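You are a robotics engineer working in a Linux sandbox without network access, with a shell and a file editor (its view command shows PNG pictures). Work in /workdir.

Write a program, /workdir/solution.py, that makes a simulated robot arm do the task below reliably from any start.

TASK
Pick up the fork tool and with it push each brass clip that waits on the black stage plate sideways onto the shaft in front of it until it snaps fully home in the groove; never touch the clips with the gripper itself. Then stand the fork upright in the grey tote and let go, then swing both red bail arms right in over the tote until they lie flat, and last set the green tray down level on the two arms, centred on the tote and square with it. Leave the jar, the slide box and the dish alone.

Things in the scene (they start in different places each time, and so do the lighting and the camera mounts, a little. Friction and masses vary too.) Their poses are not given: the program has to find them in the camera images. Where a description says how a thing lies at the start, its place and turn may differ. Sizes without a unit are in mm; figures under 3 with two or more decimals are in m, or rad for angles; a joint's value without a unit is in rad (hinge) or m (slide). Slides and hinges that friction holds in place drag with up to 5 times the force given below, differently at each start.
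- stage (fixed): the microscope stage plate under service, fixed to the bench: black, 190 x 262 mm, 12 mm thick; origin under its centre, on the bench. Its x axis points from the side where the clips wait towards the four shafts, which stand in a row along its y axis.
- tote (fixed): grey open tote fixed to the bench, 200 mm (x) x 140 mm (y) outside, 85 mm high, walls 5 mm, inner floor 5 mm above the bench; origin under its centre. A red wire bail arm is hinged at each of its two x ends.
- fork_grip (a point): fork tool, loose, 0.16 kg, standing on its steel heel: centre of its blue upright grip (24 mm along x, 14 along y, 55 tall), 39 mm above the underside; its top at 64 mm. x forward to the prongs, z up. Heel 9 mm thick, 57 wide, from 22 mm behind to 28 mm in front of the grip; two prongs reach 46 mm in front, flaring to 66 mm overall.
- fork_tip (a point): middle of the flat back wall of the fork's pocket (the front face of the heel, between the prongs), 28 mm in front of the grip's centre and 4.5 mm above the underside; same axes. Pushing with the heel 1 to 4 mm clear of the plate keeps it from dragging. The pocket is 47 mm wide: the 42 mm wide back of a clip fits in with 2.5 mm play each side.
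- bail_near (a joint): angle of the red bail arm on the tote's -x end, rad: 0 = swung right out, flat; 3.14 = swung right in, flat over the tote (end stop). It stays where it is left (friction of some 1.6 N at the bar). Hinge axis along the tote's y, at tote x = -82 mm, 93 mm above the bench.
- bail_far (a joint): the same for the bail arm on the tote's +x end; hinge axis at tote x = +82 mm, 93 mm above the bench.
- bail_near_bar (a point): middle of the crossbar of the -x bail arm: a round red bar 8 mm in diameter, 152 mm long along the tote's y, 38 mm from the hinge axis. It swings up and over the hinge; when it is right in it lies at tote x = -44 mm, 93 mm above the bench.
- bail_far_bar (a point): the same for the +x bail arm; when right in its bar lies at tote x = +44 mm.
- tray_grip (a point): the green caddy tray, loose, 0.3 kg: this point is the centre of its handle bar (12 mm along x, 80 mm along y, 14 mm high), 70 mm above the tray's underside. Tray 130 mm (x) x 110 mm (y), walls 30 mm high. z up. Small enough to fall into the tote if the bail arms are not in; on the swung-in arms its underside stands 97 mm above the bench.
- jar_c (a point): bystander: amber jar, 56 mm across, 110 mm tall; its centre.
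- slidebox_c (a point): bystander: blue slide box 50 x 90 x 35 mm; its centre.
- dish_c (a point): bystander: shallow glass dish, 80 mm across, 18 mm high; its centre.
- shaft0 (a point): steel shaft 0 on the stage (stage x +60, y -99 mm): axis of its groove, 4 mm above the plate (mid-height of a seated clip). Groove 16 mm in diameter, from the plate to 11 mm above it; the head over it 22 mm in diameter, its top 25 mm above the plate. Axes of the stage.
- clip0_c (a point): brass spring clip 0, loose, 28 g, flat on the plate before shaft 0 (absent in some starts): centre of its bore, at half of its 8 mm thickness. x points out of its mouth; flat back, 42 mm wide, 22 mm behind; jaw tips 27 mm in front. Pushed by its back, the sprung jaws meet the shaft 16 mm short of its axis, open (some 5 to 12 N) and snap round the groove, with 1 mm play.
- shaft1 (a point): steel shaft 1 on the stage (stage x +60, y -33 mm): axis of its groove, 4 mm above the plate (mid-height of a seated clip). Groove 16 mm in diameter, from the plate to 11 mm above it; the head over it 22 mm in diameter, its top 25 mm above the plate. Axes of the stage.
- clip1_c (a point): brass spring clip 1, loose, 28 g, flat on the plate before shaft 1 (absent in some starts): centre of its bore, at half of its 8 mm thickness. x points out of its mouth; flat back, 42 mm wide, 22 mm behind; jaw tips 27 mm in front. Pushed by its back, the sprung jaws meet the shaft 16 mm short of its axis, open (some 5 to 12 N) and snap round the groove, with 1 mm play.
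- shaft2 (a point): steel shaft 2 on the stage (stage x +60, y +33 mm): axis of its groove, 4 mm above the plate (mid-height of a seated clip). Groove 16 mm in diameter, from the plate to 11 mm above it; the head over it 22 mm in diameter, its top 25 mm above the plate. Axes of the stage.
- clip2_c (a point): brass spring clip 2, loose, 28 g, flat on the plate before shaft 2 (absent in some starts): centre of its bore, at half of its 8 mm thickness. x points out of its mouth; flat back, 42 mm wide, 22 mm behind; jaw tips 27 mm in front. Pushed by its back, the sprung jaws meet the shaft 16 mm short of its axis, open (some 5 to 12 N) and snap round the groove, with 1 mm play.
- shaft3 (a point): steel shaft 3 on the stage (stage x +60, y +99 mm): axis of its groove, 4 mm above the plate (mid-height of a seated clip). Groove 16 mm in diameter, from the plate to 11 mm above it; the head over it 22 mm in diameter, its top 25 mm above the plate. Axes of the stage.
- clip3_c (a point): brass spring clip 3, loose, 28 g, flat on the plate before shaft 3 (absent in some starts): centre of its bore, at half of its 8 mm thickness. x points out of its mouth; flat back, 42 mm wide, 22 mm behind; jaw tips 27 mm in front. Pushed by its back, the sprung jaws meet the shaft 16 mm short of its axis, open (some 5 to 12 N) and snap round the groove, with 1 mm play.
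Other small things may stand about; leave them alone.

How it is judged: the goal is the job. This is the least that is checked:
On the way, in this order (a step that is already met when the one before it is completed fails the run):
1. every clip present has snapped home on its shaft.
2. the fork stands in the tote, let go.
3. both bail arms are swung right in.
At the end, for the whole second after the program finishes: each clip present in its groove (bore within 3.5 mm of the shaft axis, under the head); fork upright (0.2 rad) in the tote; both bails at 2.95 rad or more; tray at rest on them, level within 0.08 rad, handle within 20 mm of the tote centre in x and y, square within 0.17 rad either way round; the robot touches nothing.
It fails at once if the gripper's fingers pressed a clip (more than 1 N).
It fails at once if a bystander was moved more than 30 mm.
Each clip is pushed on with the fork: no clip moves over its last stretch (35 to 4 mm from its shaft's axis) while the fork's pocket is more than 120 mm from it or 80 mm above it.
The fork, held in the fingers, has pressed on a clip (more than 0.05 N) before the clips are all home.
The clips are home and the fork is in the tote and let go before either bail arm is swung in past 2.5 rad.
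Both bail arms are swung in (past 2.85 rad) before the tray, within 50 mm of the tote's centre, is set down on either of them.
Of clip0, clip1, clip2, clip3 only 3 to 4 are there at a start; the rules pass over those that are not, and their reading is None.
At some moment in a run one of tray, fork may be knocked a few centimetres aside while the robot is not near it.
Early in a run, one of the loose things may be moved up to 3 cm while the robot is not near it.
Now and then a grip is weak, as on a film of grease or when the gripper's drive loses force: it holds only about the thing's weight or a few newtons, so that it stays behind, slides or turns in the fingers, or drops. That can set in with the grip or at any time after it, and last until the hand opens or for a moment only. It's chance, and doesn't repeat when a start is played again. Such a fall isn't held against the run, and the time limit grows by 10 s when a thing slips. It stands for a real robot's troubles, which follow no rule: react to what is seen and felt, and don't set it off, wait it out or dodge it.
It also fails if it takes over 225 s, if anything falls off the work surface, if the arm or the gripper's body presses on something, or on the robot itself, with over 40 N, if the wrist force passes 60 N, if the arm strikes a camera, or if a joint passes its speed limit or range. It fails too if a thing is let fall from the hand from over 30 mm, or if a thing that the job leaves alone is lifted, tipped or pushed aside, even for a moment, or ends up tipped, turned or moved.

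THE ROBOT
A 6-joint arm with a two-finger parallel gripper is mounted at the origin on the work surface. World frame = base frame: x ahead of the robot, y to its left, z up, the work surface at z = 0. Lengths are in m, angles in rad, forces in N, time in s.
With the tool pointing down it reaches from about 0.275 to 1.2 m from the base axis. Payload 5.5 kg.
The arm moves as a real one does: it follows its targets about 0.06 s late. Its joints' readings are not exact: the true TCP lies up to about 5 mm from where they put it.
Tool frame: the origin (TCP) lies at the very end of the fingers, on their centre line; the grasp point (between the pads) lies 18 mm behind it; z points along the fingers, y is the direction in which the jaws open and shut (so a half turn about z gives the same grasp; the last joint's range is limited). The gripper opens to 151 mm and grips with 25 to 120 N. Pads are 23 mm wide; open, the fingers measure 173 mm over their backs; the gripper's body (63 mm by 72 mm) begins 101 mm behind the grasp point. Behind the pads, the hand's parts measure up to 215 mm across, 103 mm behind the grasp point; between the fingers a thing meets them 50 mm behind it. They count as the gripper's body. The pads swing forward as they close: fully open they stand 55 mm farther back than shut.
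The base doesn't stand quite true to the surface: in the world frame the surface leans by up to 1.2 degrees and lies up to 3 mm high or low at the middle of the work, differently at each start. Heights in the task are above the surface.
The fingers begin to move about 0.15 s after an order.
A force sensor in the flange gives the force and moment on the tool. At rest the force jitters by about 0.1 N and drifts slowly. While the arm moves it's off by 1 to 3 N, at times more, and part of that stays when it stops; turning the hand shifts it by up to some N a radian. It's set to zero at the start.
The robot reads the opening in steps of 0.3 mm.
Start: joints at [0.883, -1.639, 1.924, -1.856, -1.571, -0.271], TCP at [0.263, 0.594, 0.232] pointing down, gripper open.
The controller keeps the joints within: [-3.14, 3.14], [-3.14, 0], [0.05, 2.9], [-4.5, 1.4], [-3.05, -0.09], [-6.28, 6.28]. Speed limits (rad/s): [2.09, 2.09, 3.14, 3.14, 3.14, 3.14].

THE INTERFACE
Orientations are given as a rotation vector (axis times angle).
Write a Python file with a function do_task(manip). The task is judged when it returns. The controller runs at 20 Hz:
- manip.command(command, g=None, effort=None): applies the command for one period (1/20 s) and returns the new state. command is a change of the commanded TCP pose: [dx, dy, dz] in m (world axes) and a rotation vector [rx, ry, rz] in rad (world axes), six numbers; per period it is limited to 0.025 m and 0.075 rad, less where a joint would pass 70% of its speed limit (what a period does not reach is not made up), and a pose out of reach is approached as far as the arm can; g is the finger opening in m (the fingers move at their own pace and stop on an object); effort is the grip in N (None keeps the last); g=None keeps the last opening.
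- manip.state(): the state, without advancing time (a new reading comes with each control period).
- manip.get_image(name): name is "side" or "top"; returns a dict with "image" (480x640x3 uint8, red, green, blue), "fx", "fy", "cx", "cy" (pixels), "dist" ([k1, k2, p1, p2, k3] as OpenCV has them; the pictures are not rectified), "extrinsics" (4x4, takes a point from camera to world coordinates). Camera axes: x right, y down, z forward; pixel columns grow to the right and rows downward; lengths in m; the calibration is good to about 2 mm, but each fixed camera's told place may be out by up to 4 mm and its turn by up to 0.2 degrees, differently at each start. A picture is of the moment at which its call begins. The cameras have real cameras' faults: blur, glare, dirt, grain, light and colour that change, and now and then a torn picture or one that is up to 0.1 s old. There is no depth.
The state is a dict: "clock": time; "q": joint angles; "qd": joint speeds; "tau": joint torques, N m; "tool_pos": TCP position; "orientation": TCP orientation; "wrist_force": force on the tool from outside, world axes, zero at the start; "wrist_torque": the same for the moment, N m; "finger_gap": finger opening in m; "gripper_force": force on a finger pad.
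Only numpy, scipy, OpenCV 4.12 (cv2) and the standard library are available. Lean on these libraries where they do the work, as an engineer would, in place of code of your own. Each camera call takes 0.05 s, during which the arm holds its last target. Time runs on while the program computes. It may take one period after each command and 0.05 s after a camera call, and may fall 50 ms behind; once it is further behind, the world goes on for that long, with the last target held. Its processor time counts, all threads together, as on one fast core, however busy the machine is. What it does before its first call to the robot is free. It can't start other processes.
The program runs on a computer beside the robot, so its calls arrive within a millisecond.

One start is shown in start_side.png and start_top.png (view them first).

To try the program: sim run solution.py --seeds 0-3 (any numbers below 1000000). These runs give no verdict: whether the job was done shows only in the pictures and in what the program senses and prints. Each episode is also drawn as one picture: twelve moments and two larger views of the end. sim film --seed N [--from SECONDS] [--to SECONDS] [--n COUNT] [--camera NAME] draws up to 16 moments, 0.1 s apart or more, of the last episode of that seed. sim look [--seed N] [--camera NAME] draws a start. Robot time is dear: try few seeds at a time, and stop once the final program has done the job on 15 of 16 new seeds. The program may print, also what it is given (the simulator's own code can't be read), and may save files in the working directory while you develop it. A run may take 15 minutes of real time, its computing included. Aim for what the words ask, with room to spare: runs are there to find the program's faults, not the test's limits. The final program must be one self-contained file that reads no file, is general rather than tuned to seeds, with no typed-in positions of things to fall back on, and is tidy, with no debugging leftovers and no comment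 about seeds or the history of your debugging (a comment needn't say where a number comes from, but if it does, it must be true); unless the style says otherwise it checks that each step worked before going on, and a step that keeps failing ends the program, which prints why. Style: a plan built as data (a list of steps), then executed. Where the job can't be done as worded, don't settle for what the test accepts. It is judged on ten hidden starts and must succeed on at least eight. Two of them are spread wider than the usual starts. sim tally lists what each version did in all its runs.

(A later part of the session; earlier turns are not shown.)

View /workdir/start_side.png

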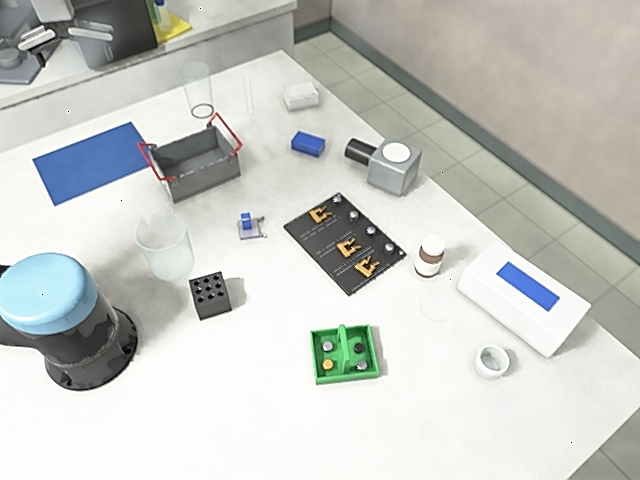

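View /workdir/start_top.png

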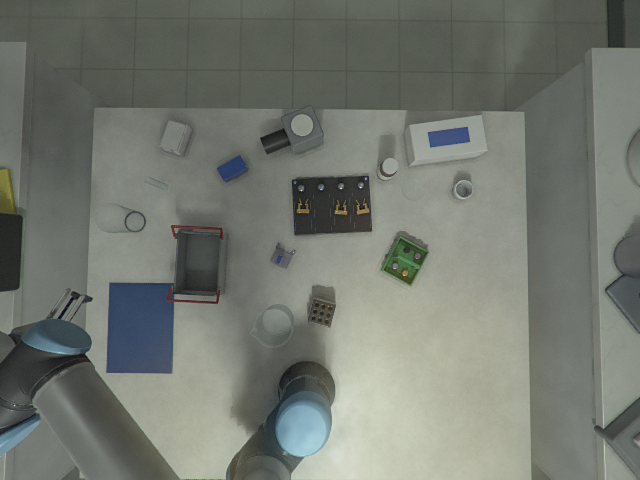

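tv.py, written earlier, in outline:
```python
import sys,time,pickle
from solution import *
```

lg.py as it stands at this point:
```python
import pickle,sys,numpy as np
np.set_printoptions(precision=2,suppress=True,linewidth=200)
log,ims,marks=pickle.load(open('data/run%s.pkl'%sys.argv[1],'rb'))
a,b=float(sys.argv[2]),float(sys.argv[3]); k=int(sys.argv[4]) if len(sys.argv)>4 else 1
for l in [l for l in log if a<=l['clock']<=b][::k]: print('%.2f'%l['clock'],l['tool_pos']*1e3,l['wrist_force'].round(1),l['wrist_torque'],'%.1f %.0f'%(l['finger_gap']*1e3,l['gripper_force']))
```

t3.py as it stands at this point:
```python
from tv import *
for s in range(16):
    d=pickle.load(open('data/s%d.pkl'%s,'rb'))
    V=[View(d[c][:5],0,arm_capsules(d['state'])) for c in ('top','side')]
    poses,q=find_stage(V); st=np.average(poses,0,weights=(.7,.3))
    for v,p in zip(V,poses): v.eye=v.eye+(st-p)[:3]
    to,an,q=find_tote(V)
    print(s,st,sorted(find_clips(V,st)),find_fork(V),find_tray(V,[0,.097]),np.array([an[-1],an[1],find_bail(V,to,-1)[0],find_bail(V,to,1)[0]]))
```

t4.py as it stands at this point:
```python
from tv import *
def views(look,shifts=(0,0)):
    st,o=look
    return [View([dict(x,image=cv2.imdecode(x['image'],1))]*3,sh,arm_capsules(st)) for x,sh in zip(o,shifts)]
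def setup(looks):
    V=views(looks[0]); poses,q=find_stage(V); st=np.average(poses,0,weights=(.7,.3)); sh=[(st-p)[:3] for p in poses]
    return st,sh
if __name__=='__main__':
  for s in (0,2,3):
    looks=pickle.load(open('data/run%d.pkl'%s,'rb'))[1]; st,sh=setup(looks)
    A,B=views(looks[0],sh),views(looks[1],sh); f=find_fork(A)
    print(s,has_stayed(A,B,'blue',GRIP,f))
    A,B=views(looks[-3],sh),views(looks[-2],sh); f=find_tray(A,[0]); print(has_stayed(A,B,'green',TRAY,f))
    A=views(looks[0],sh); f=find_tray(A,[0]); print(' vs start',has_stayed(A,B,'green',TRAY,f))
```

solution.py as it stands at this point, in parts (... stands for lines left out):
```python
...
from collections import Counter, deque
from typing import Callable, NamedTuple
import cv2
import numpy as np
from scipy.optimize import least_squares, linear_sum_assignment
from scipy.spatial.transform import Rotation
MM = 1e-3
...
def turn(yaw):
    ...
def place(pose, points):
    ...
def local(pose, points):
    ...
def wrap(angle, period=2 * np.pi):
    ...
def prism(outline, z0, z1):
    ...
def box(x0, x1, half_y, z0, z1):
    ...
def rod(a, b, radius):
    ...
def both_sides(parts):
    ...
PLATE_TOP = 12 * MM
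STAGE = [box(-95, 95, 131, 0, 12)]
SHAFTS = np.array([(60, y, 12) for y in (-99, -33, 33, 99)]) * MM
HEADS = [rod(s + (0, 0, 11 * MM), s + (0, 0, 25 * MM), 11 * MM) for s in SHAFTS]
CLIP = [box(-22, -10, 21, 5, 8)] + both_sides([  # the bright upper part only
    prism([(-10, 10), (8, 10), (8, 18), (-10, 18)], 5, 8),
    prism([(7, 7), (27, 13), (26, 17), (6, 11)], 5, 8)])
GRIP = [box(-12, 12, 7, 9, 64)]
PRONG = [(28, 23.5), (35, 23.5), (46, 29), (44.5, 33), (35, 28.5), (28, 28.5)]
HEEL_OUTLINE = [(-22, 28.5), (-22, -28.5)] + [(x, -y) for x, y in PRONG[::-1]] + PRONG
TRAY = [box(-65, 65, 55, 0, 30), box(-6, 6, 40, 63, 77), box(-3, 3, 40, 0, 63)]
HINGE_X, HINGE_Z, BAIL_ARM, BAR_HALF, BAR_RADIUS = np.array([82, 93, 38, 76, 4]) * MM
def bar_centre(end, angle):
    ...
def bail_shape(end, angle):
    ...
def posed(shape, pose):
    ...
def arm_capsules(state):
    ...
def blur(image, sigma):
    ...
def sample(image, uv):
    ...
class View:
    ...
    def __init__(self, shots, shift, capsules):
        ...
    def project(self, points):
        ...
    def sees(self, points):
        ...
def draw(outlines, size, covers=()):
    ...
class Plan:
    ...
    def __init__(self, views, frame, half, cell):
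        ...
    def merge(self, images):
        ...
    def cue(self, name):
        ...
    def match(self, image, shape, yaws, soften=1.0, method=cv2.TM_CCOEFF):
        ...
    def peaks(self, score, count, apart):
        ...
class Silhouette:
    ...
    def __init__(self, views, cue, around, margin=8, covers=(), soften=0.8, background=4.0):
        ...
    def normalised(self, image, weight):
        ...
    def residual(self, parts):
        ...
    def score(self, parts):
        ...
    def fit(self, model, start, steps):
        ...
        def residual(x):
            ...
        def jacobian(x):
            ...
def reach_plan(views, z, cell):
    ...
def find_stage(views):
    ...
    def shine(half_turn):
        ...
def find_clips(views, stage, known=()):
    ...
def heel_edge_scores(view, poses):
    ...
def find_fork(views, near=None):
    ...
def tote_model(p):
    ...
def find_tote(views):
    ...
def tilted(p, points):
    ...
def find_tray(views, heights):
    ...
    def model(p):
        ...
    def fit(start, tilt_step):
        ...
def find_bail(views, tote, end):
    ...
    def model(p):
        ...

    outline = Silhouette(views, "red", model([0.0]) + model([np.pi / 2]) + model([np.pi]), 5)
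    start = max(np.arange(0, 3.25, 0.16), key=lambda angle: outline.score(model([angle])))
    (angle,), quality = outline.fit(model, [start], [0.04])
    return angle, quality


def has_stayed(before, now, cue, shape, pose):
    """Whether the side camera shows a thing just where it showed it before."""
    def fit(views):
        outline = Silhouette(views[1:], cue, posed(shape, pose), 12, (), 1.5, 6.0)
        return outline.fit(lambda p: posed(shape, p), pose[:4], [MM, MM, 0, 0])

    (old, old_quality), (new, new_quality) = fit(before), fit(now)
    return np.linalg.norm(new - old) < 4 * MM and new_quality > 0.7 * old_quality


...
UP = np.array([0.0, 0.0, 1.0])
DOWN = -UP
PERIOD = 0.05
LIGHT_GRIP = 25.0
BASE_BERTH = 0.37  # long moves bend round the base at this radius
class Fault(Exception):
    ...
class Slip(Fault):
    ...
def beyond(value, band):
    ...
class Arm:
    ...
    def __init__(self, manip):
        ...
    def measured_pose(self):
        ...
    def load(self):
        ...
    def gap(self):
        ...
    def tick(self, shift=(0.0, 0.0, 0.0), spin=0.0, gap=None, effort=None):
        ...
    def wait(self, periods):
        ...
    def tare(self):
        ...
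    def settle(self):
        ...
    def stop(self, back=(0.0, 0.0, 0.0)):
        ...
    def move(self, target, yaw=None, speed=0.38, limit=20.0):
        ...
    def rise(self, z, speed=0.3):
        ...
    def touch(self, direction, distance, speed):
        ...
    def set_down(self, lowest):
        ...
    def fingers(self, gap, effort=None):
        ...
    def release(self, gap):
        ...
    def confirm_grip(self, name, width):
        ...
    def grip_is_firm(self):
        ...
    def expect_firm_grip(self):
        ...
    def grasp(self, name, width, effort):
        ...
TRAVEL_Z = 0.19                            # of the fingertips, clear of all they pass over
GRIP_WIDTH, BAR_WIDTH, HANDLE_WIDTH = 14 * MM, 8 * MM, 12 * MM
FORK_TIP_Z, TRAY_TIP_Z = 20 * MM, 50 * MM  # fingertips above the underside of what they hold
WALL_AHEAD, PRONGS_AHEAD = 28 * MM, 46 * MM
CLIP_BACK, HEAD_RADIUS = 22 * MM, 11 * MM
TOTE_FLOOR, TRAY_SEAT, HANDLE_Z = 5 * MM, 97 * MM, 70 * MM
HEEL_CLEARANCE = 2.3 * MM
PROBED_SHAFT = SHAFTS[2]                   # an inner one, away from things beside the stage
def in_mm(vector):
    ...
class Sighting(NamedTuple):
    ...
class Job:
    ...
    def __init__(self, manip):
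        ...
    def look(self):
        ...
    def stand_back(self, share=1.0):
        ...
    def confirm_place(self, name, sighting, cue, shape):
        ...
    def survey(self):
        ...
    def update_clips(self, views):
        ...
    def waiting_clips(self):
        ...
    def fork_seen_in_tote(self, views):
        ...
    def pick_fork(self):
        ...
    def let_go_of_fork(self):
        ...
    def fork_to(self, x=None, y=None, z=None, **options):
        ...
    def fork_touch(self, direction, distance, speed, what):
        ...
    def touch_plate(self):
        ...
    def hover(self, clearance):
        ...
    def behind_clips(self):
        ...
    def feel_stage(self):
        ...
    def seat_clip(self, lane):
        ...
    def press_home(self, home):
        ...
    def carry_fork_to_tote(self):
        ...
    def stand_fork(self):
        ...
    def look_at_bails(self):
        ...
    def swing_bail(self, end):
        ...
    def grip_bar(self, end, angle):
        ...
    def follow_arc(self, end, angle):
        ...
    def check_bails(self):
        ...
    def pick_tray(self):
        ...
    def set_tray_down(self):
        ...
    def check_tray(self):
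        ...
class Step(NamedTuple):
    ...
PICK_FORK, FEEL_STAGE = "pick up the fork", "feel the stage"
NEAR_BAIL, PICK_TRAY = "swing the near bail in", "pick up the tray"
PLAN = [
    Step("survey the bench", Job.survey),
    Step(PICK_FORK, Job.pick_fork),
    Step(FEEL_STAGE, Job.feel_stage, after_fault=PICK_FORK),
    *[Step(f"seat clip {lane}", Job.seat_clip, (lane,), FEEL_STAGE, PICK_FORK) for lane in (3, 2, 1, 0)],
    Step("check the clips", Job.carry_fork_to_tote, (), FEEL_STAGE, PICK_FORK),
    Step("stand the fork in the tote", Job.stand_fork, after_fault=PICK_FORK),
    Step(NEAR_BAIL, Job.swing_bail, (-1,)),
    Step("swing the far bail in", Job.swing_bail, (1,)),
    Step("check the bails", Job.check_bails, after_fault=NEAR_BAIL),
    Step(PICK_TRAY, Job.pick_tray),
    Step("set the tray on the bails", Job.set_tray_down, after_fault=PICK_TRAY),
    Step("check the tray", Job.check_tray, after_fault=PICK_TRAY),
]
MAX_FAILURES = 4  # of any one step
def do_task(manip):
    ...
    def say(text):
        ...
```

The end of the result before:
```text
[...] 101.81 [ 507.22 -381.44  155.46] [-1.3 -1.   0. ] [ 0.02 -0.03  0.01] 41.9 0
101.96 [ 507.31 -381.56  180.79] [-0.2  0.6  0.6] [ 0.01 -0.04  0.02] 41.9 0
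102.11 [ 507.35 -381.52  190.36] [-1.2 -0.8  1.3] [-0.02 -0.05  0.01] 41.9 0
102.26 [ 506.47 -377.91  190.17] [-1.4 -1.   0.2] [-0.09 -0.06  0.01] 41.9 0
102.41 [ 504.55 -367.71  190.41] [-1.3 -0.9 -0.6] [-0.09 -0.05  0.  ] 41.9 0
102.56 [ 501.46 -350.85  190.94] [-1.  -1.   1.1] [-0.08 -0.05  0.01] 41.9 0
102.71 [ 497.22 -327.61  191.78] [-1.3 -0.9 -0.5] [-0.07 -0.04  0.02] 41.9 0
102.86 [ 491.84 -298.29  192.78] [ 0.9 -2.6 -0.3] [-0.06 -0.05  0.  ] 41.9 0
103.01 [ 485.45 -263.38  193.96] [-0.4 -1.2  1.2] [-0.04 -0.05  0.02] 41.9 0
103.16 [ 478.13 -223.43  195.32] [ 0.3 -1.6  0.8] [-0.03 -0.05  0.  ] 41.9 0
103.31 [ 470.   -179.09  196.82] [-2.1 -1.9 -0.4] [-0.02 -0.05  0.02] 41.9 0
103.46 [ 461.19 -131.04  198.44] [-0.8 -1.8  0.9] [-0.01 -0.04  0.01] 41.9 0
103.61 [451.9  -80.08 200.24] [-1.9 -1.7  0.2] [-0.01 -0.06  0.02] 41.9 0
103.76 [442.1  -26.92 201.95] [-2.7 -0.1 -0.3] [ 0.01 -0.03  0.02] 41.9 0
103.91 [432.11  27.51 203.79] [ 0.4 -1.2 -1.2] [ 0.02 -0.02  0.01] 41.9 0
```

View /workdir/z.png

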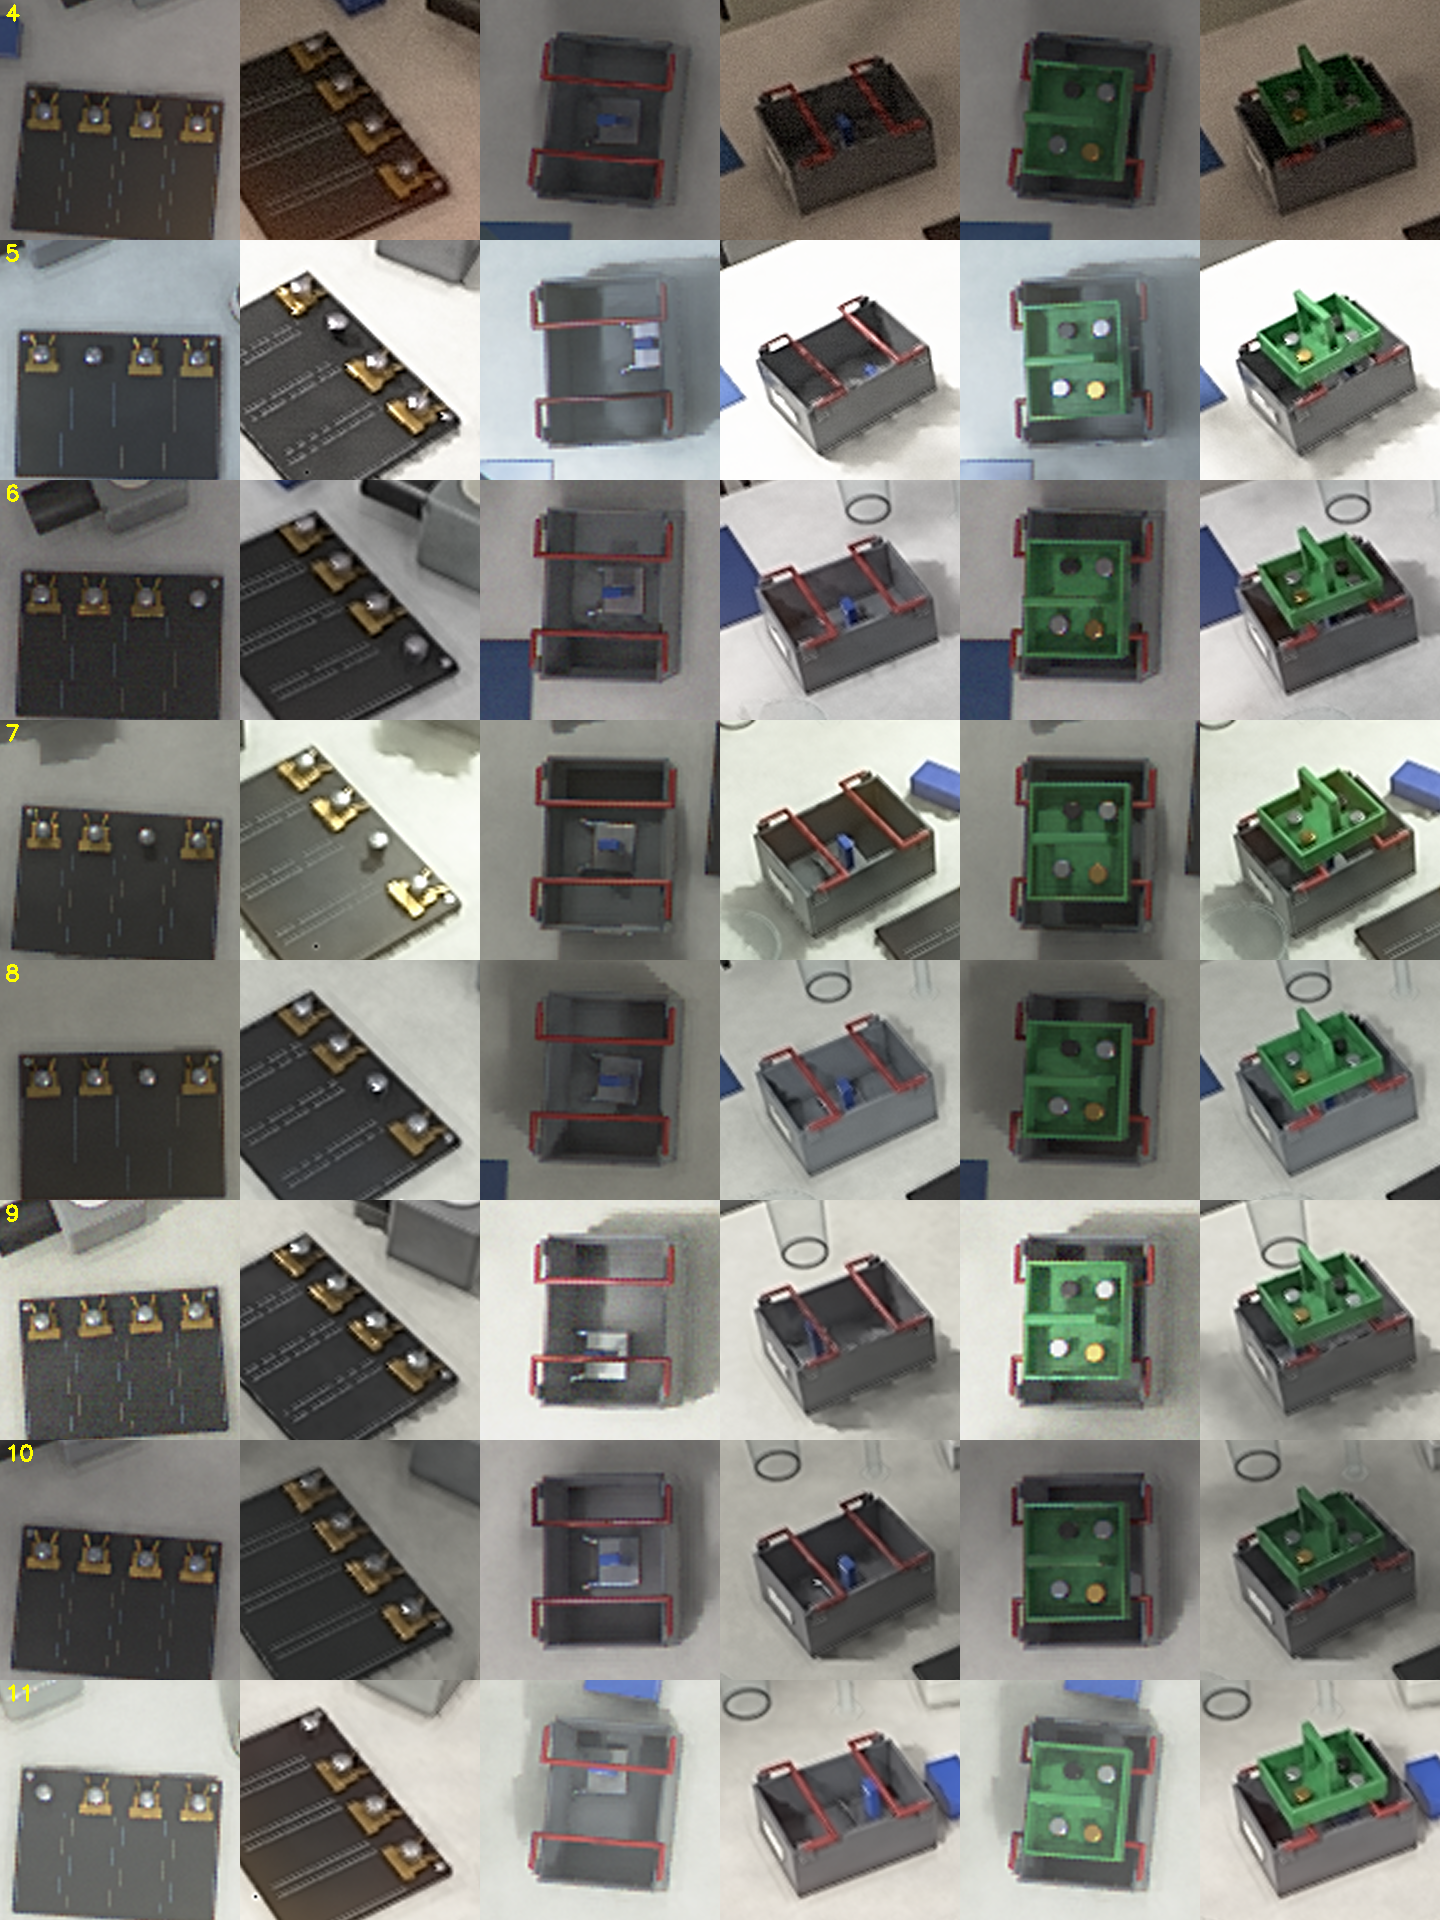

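```bash
cd /workdir; cat > df.py <<'E'
import pickle,cv2,numpy as np,sys
T=[]
def d(a,b,n):
    a=a.astype(np.float32);b=b.astype(np.float32)
    la,lb=[np.log(cv2.GaussianBlur(x.mean(2),(0,0),.8)+8) for x in (a,b)]
    e=la-lb; e-=cv2.GaussianBlur(e,(0,0),12)
    o=np.clip(128+e*700,0,255).astype(np.uint8)
    cv2.putText(o,n,(5,25),0,.8,255,2); return o
for s in sys.argv[2:]:
    looks=pickle.load(open('data/run%s.pkl'%s,'rb'))[1]; k=int(sys.argv[1])
    T.append(d(*[cv2.imdecode(looks[i][1][k]['image'],1) for i in (0,-1)],s))
while len(T)%3: T.append(T[0]*0)
cv2.imwrite('z.png',np.vstack([np.hstack(T[i:i+3]) for i in range(0,len(T),3)]))
E
python3 df.py 1 0 1 2 3 4 5 6 7 8 9 10 11; cp z.png z2.png; python3 df.py 0 0 1 2 3 4 5 6 7 8 9 10 11
```

View /workdir/z2.png

View /workdir/pics/film_17_12.png

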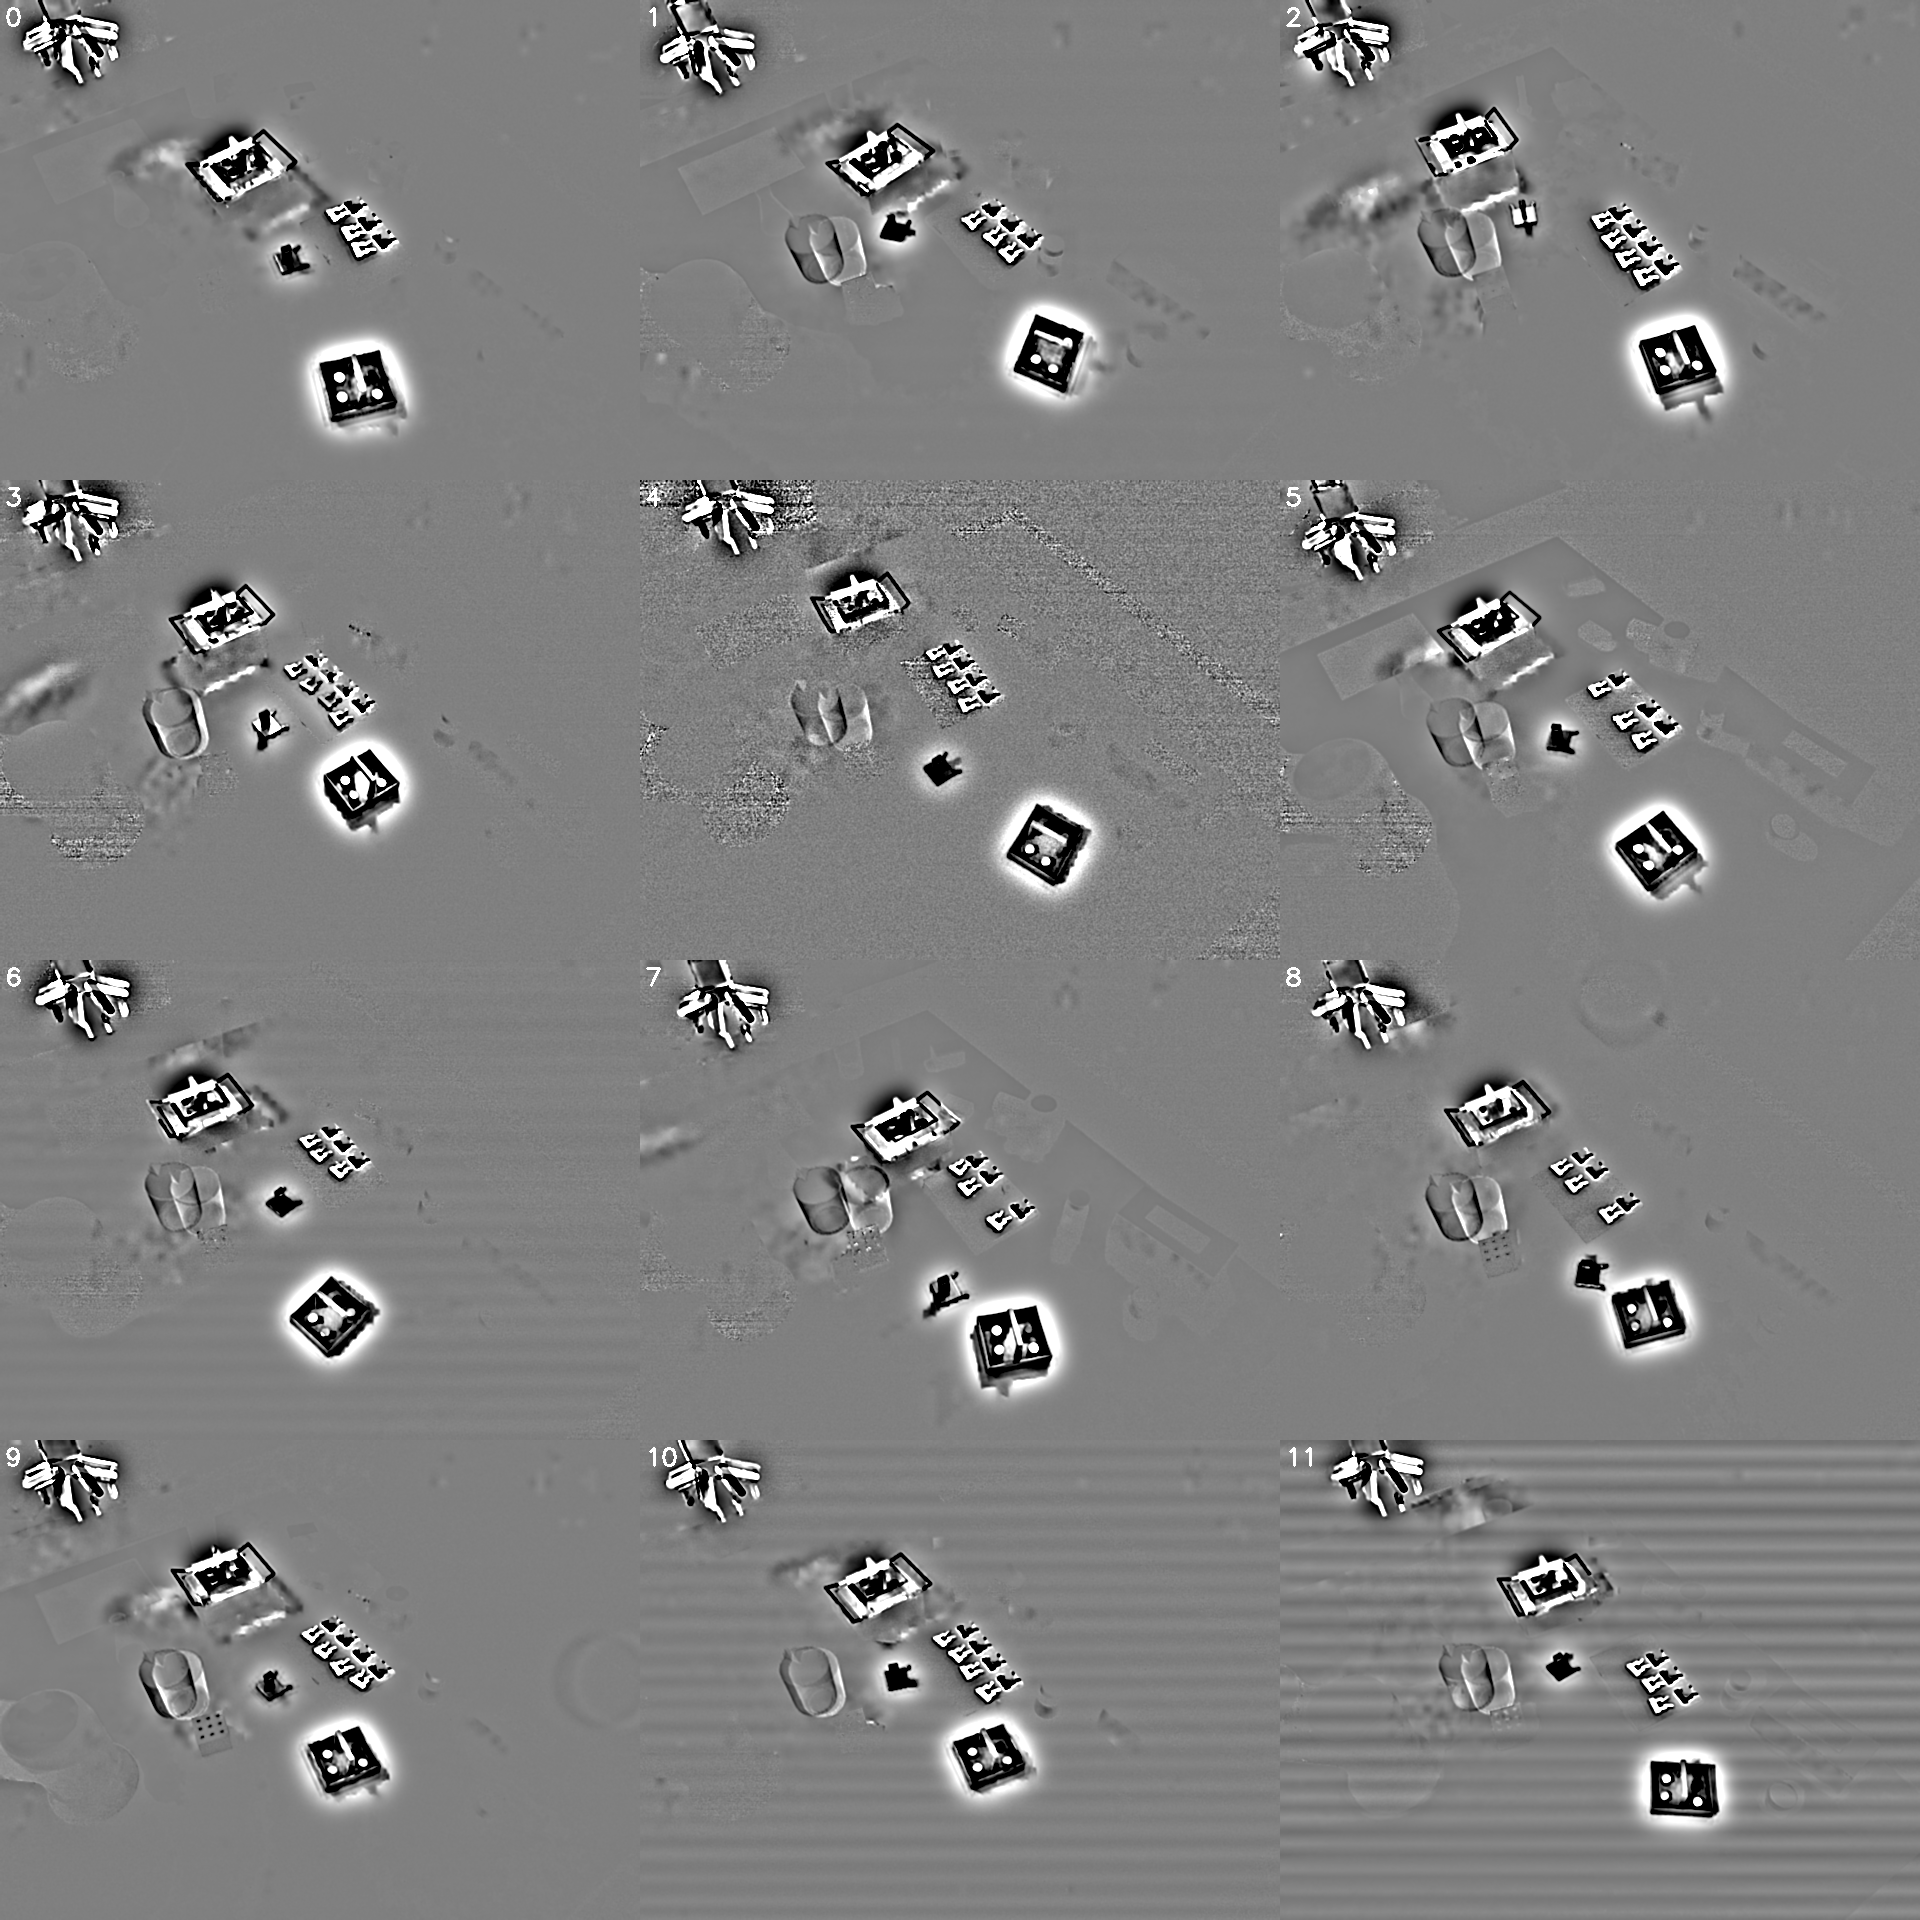

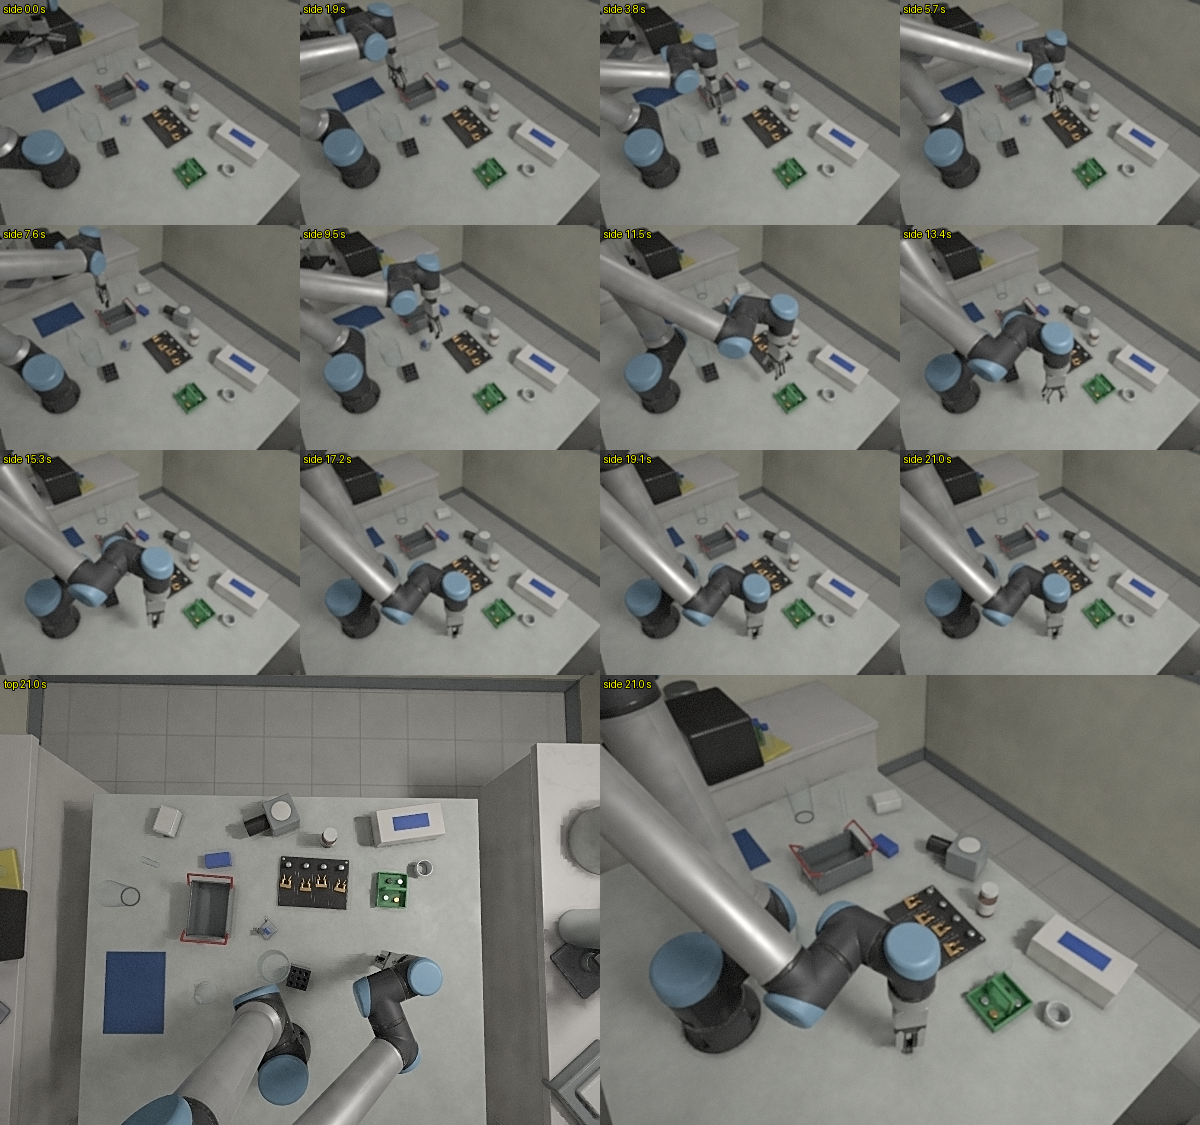

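```bash
cd /workdir; cat > bk.py <<'E'
from t4 import *
t=np.linspace(0,2*np.pi,72,endpoint=False); C=np.c_[np.cos(t),np.sin(t),0*t]
def edge(v):
    g=blur(np.log(v.cues['grey']+.05),.8); return np.minimum(np.hypot(cv2.Sobel(g,-1,1,0),cv2.Sobel(g,-1,0,1)),.15)*v.visible
def fit(V,c0=(.25,.09),w=.03):
    E=[edge(v) for v in V]; best=[]
    g=np.arange(-w,w,.002); P=np.array([(c0[0]+a,c0[1]+b,0) for a in g for b in g])
    for z in np.arange(.09,.17,.004):
        for r in np.arange(.04,.06,.002):
            sc=sum(sample(e,v.project(P[:,None]+r*C+(0,0,z))).mean(1) for e,v in zip(E,V)); k=sc.argmax(); best.append((sc[k],*P[k,:2],z,r))
    return np.array(max(best))
if __name__=='__main__':
  T=[]
  for s in range(16):
    d=pickle.load(open('data/s%d.pkl'%s,'rb'))
    V=[View(d[c][:5],0,arm_capsules(d['state'])) for c in ('top','side')]
    b=fit(V); out=[s,b]
    if 0<s<12:
        log,looks,_=pickle.load(open('data/run%d.pkl'%s,'rb')); out+=['min q1',round(min(l['q'][0] for l in log),3)]
        if s in (3,9,10,6,1): e=fit(views(looks[-1]),(b[1]+.01,b[2]-.02),.04); out+=[e]
    print(*out)
    if s in (0,1,4,9,12,13):
      row=[]
      for v,c in zip(V,('top','side')):
        im=np.mean([x['image'] for x in d[c]],0).astype(np.uint8)[:,:,::-1].copy()
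        row+=[ov(v,im,[C[::3]*b[4]+b[1:4]],45,480), ov(v,cv2.cvtColor((edge(v)*1700).astype(np.uint8),8),[C[::3]*.001+b[1:4]],65,480)]
      T.append(np.hstack(row))
  cv2.imwrite('z.png',np.vstack(T[:4]))
E
python3 bk.py
```

View /workdir/z.png

```text
0 [0.13  0.278 0.062 0.17  0.058]
1 [0.272 0.236 0.1   0.138 0.056] min q1 -0.919 [0.27  0.278 0.064 0.134 0.056]
2 [0.278 0.236 0.096 0.142 0.054] min q1 -0.962
3 [0.29  0.232 0.092 0.134 0.054] min q1 -0.769 [0.287 0.246 0.08  0.134 0.054]
4 [0.278 0.234 0.1   0.138 0.054] min q1 -0.969
5 [0.274 0.234 0.094 0.142 0.056] min q1 -1.025
6 [0.281 0.236 0.088 0.158 0.056] min q1 -0.936 [0.281 0.278 0.046 0.158 0.056]
7 [0.283 0.23  0.092 0.146 0.054] min q1 -1.203
8 [0.268 0.234 0.094 0.138 0.056] min q1 -0.951
9 [0.271 0.238 0.1   0.138 0.054] min q1 -0.81 [0.267 0.26  0.08  0.138 0.054]
10 [0.26  0.234 0.096 0.154 0.054] min q1 -0.762 [0.261 0.25  0.08  0.154 0.054]
11 [0.272 0.232 0.096 0.138 0.056] min q1 -0.923
12 [0.251 0.232 0.102 0.13  0.054]
13 [0.288 0.236 0.098 0.142 0.054]
14 [0.276 0.23  0.098 0.134 0.056]
15 [0.268 0.232 0.096 0.138 0.056]
```

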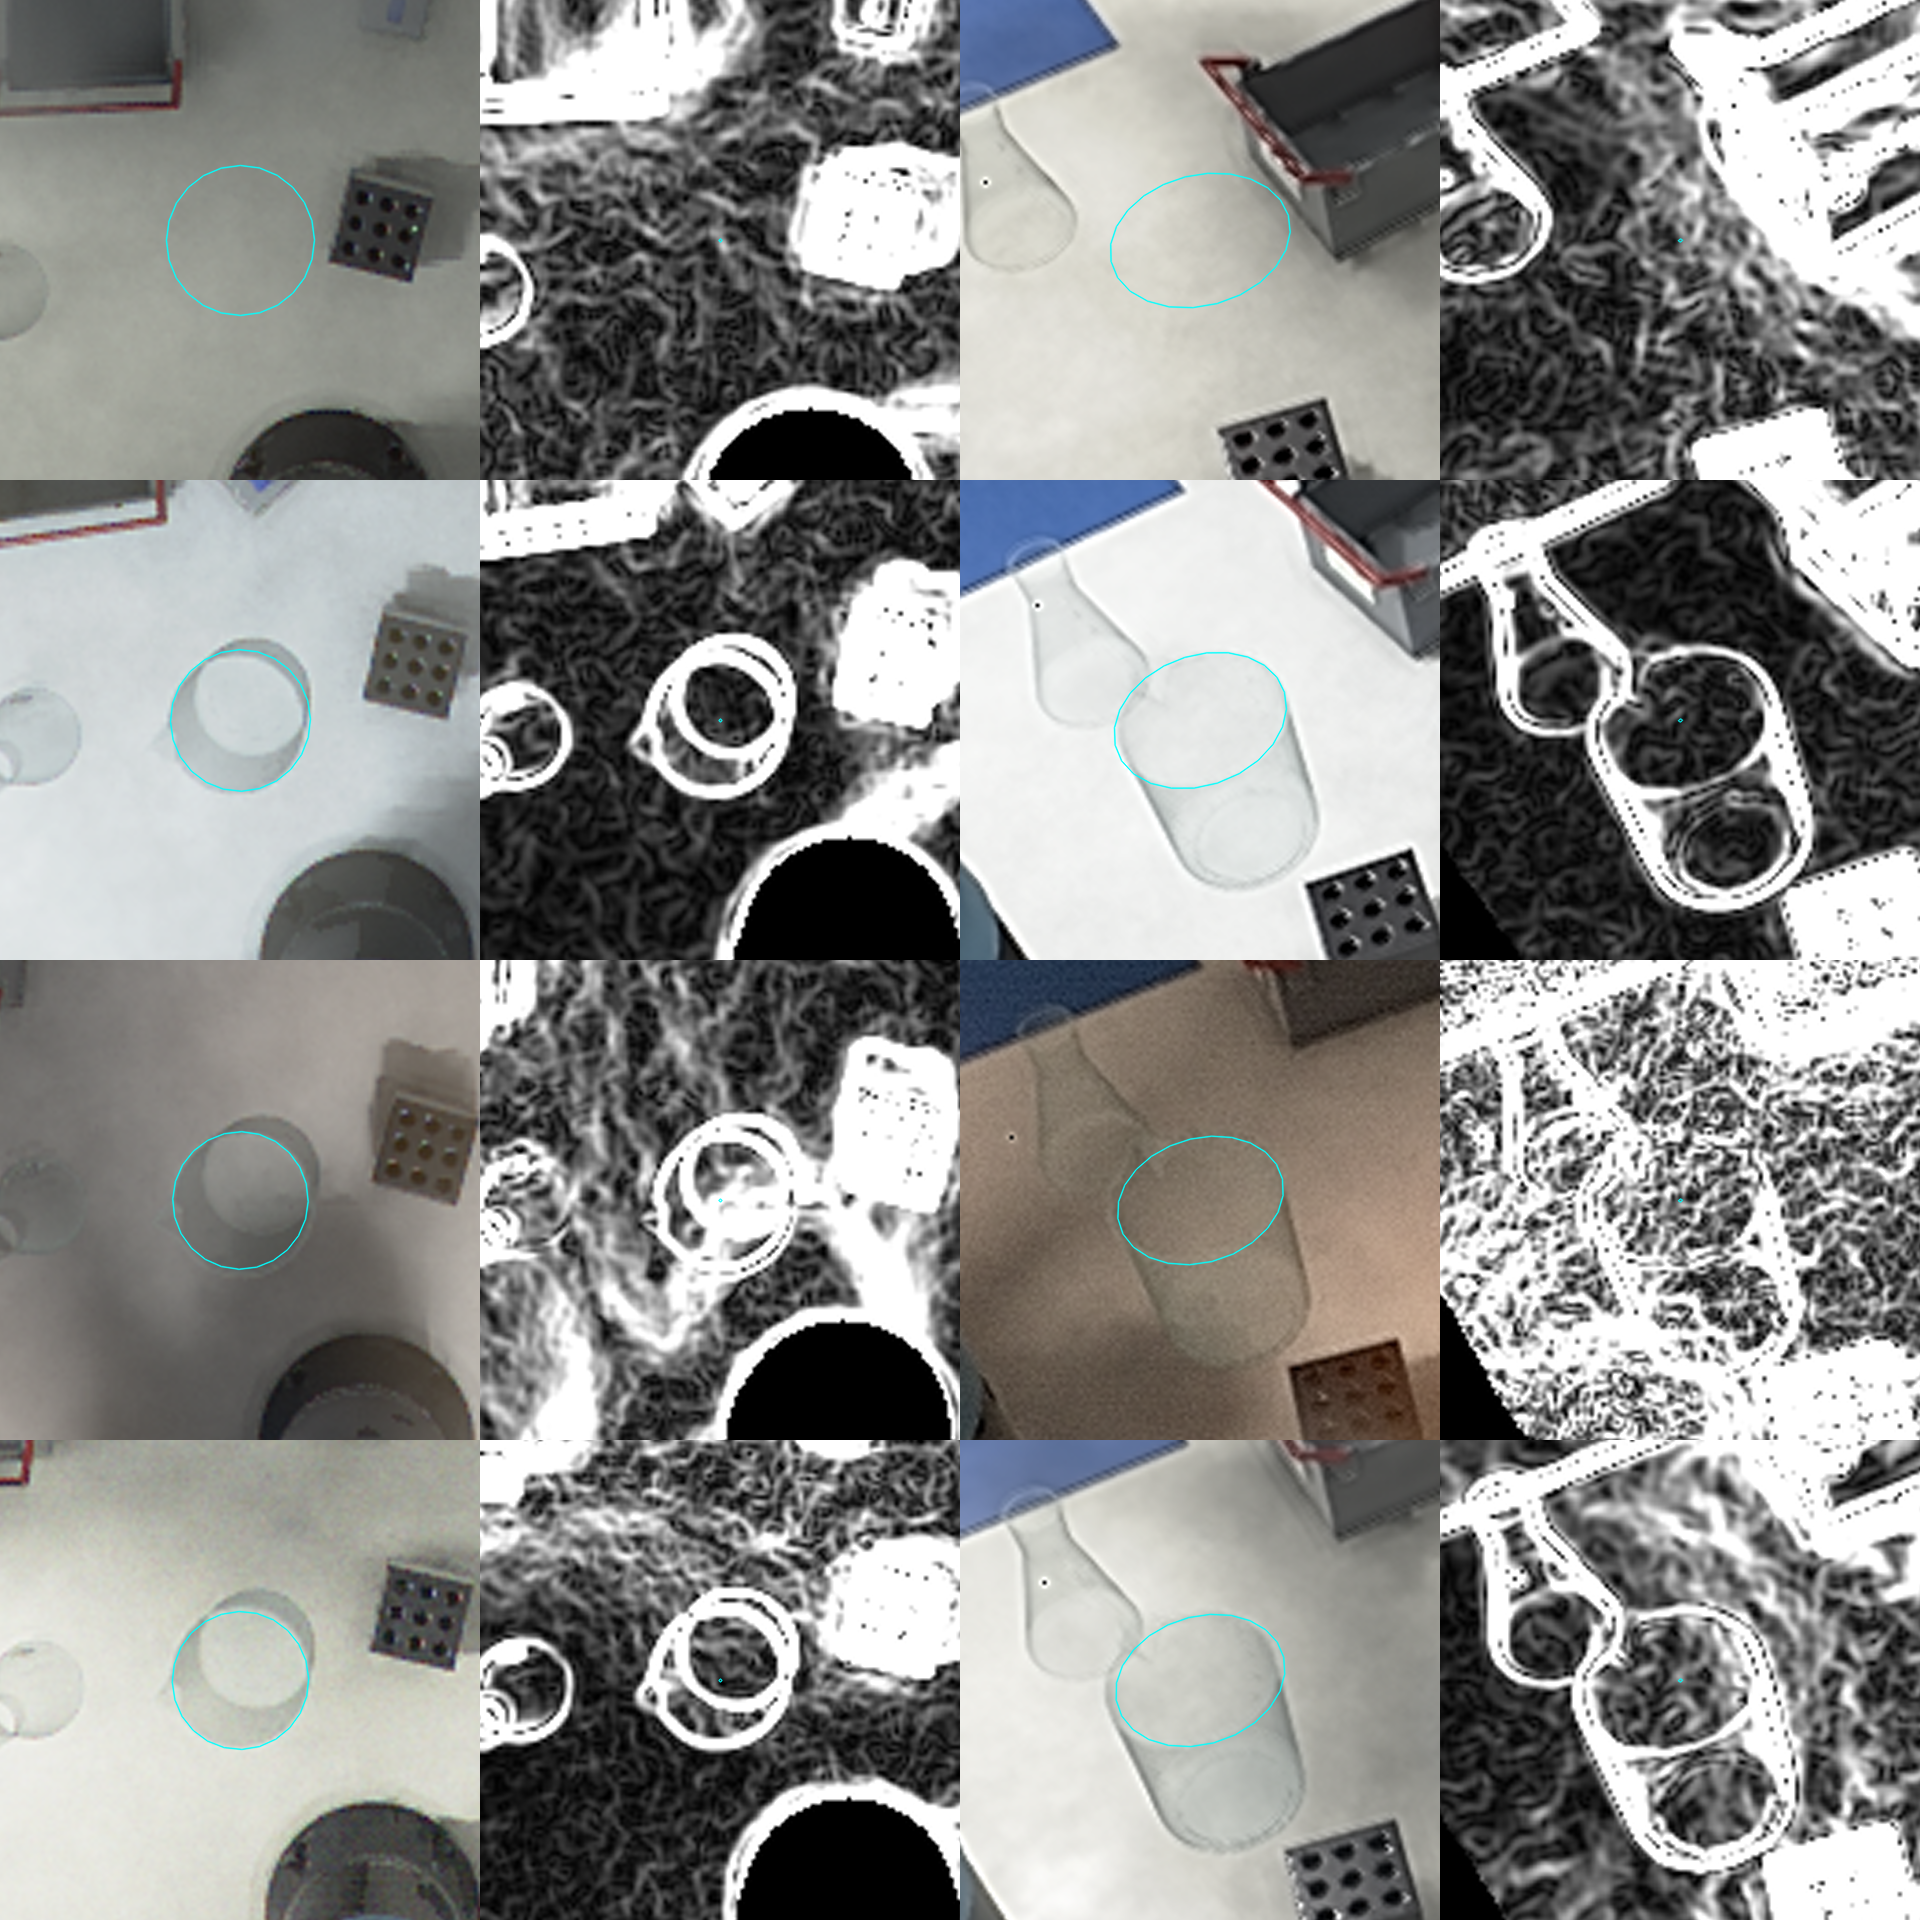

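```bash
cd /workdir; cp solution.py v2.py; python3 - <<'E'
s=open('solution.py').read()
s=s.replace('''def has_stayed(''','''def find_vessel(views):
    """(centre, radius) of the rim of a tall round vessel close before the base, or None.

    Glass shows little but its rim: a ring of edges at one height in both cameras.
    """
    cell, best, vessel = 3 * MM, 0.2, None
    x, y = np.meshgrid(*[np.arange(-25, 26)] * 2)
    twice = 2 * np.arctan2(y, x)
    rings = {radius: np.exp(-(np.hypot(x, y) - radius / cell) ** 2)
             for radius in np.arange(35, 68, 3) * MM}
    logs = [np.log(blur(view.cues["grey"], 0.9) + 0.05) for view in views]
    for z in np.arange(0.11, 0.19, 0.007):
        plan = Plan(views, np.array([0.2, 0.1, z, 0.0]), (0.19, 0.27), cell)
        edges = []
        for view, image, uv in zip(views, logs, plan.pixels):
            gx, gy = np.gradient(sample(image, uv))[::-1]
            size = gx * gx + gy * gy
            scale = sample(view.visible, uv) / (size + 2 * np.median(size) + 1e-9)
            edges.append(((gx * gx - gy * gy) * scale, 2 * gx * gy * scale))
        for radius, ring in rings.items():
            score = np.min([cv2.filter2D(cos2, -1, ring * np.cos(twice), borderType=cv2.BORDER_CONSTANT)
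                            + cv2.filter2D(sin2, -1, ring * np.sin(twice), borderType=cv2.BORDER_CONSTANT)
                            for cos2, sin2 in edges], 0) / ring.sum()
            index = np.unravel_index(np.argmax(score), score.shape)
            if score[index] > best:
                best, vessel = score[index], (plan.points[index], radius)
    return vessel, best


def has_stayed(''').replace("3 * MM, 0.2, None","3 * MM, 0.0, None")
open('solution.py','w').write(s)
E
cat > t5.py <<'E'
from tv import *
for s in range(16):
    d=pickle.load(open('data/s%d.pkl'%s,'rb'))
    V=[View(d[c][:5],0,arm_capsules(d['state'])) for c in ('top','side')]
    poses,q=find_stage(V); st=np.average(poses,0,weights=(.7,.3))
    for v,p in zip(V,poses): v.eye=v.eye+(st-p)[:3]
    t=time.process_time(); r=find_vessel(V); print(s,r,round(time.process_time()-t,2))
E
OMP_NUM_THREADS=1 python3 t5.py
```

```text
0 ((array([ 0.265, -0.074,  0.11 ]), np.float64(0.038)), np.float64(0.3430909779890173)) 1.18
1 ((array([0.235, 0.103, 0.145]), np.float64(0.056)), np.float64(0.6276683864181591)) 1.22
2 ((array([ 0.262, -0.086,  0.117]), np.float64(0.038)), np.float64(0.4424033401707614)) 1.24
3 ((array([0.235, 0.097, 0.131]), np.float64(0.056)), np.float64(0.5127119932796486)) 1.4
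4 ((array([ 0.262, -0.05 ,  0.11 ]), np.float64(0.038)), np.float64(0.30768918091811964)) 1.42
5 ((array([0.232, 0.091, 0.145]), np.float64(0.056)), np.float64(0.4411319060333809)) 1.32
6 ((array([0.235, 0.097, 0.145]), np.float64(0.056)), np.float64(0.4864090898293434)) 1.16
7 ((array([0.232, 0.097, 0.138]), np.float64(0.056)), np.float64(0.5677080456935122)) 0.99
8 ((array([0.235, 0.094, 0.145]), np.float64(0.056)), np.float64(0.4384365306036986)) 0.96
9 ((array([0.238, 0.094, 0.152]), np.float64(0.053)), np.float64(0.5147565312830776)) 1.08
10 ((array([0.235, 0.094, 0.152]), np.float64(0.056)), np.float64(0.5736387744769109)) 1.15
11 ((array([0.232, 0.1  , 0.131]), np.float64(0.056)), np.float64(0.4009547665694757)) 1.07
12 ((array([0.232, 0.106, 0.131]), np.float64(0.056)), np.float64(0.41857658810465365)) 1.01
13 ((array([0.238, 0.1  , 0.145]), np.float64(0.056)), np.float64(0.5427217444349287)) 1.38
14 ((array([0.232, 0.103, 0.131]), np.float64(0.056)), np.float64(0.5417309713745585)) 1.41
15 ((array([0.235, 0.103, 0.131]), np.float64(0.056)), np.float64(0.4516266282035204)) 1.03
```

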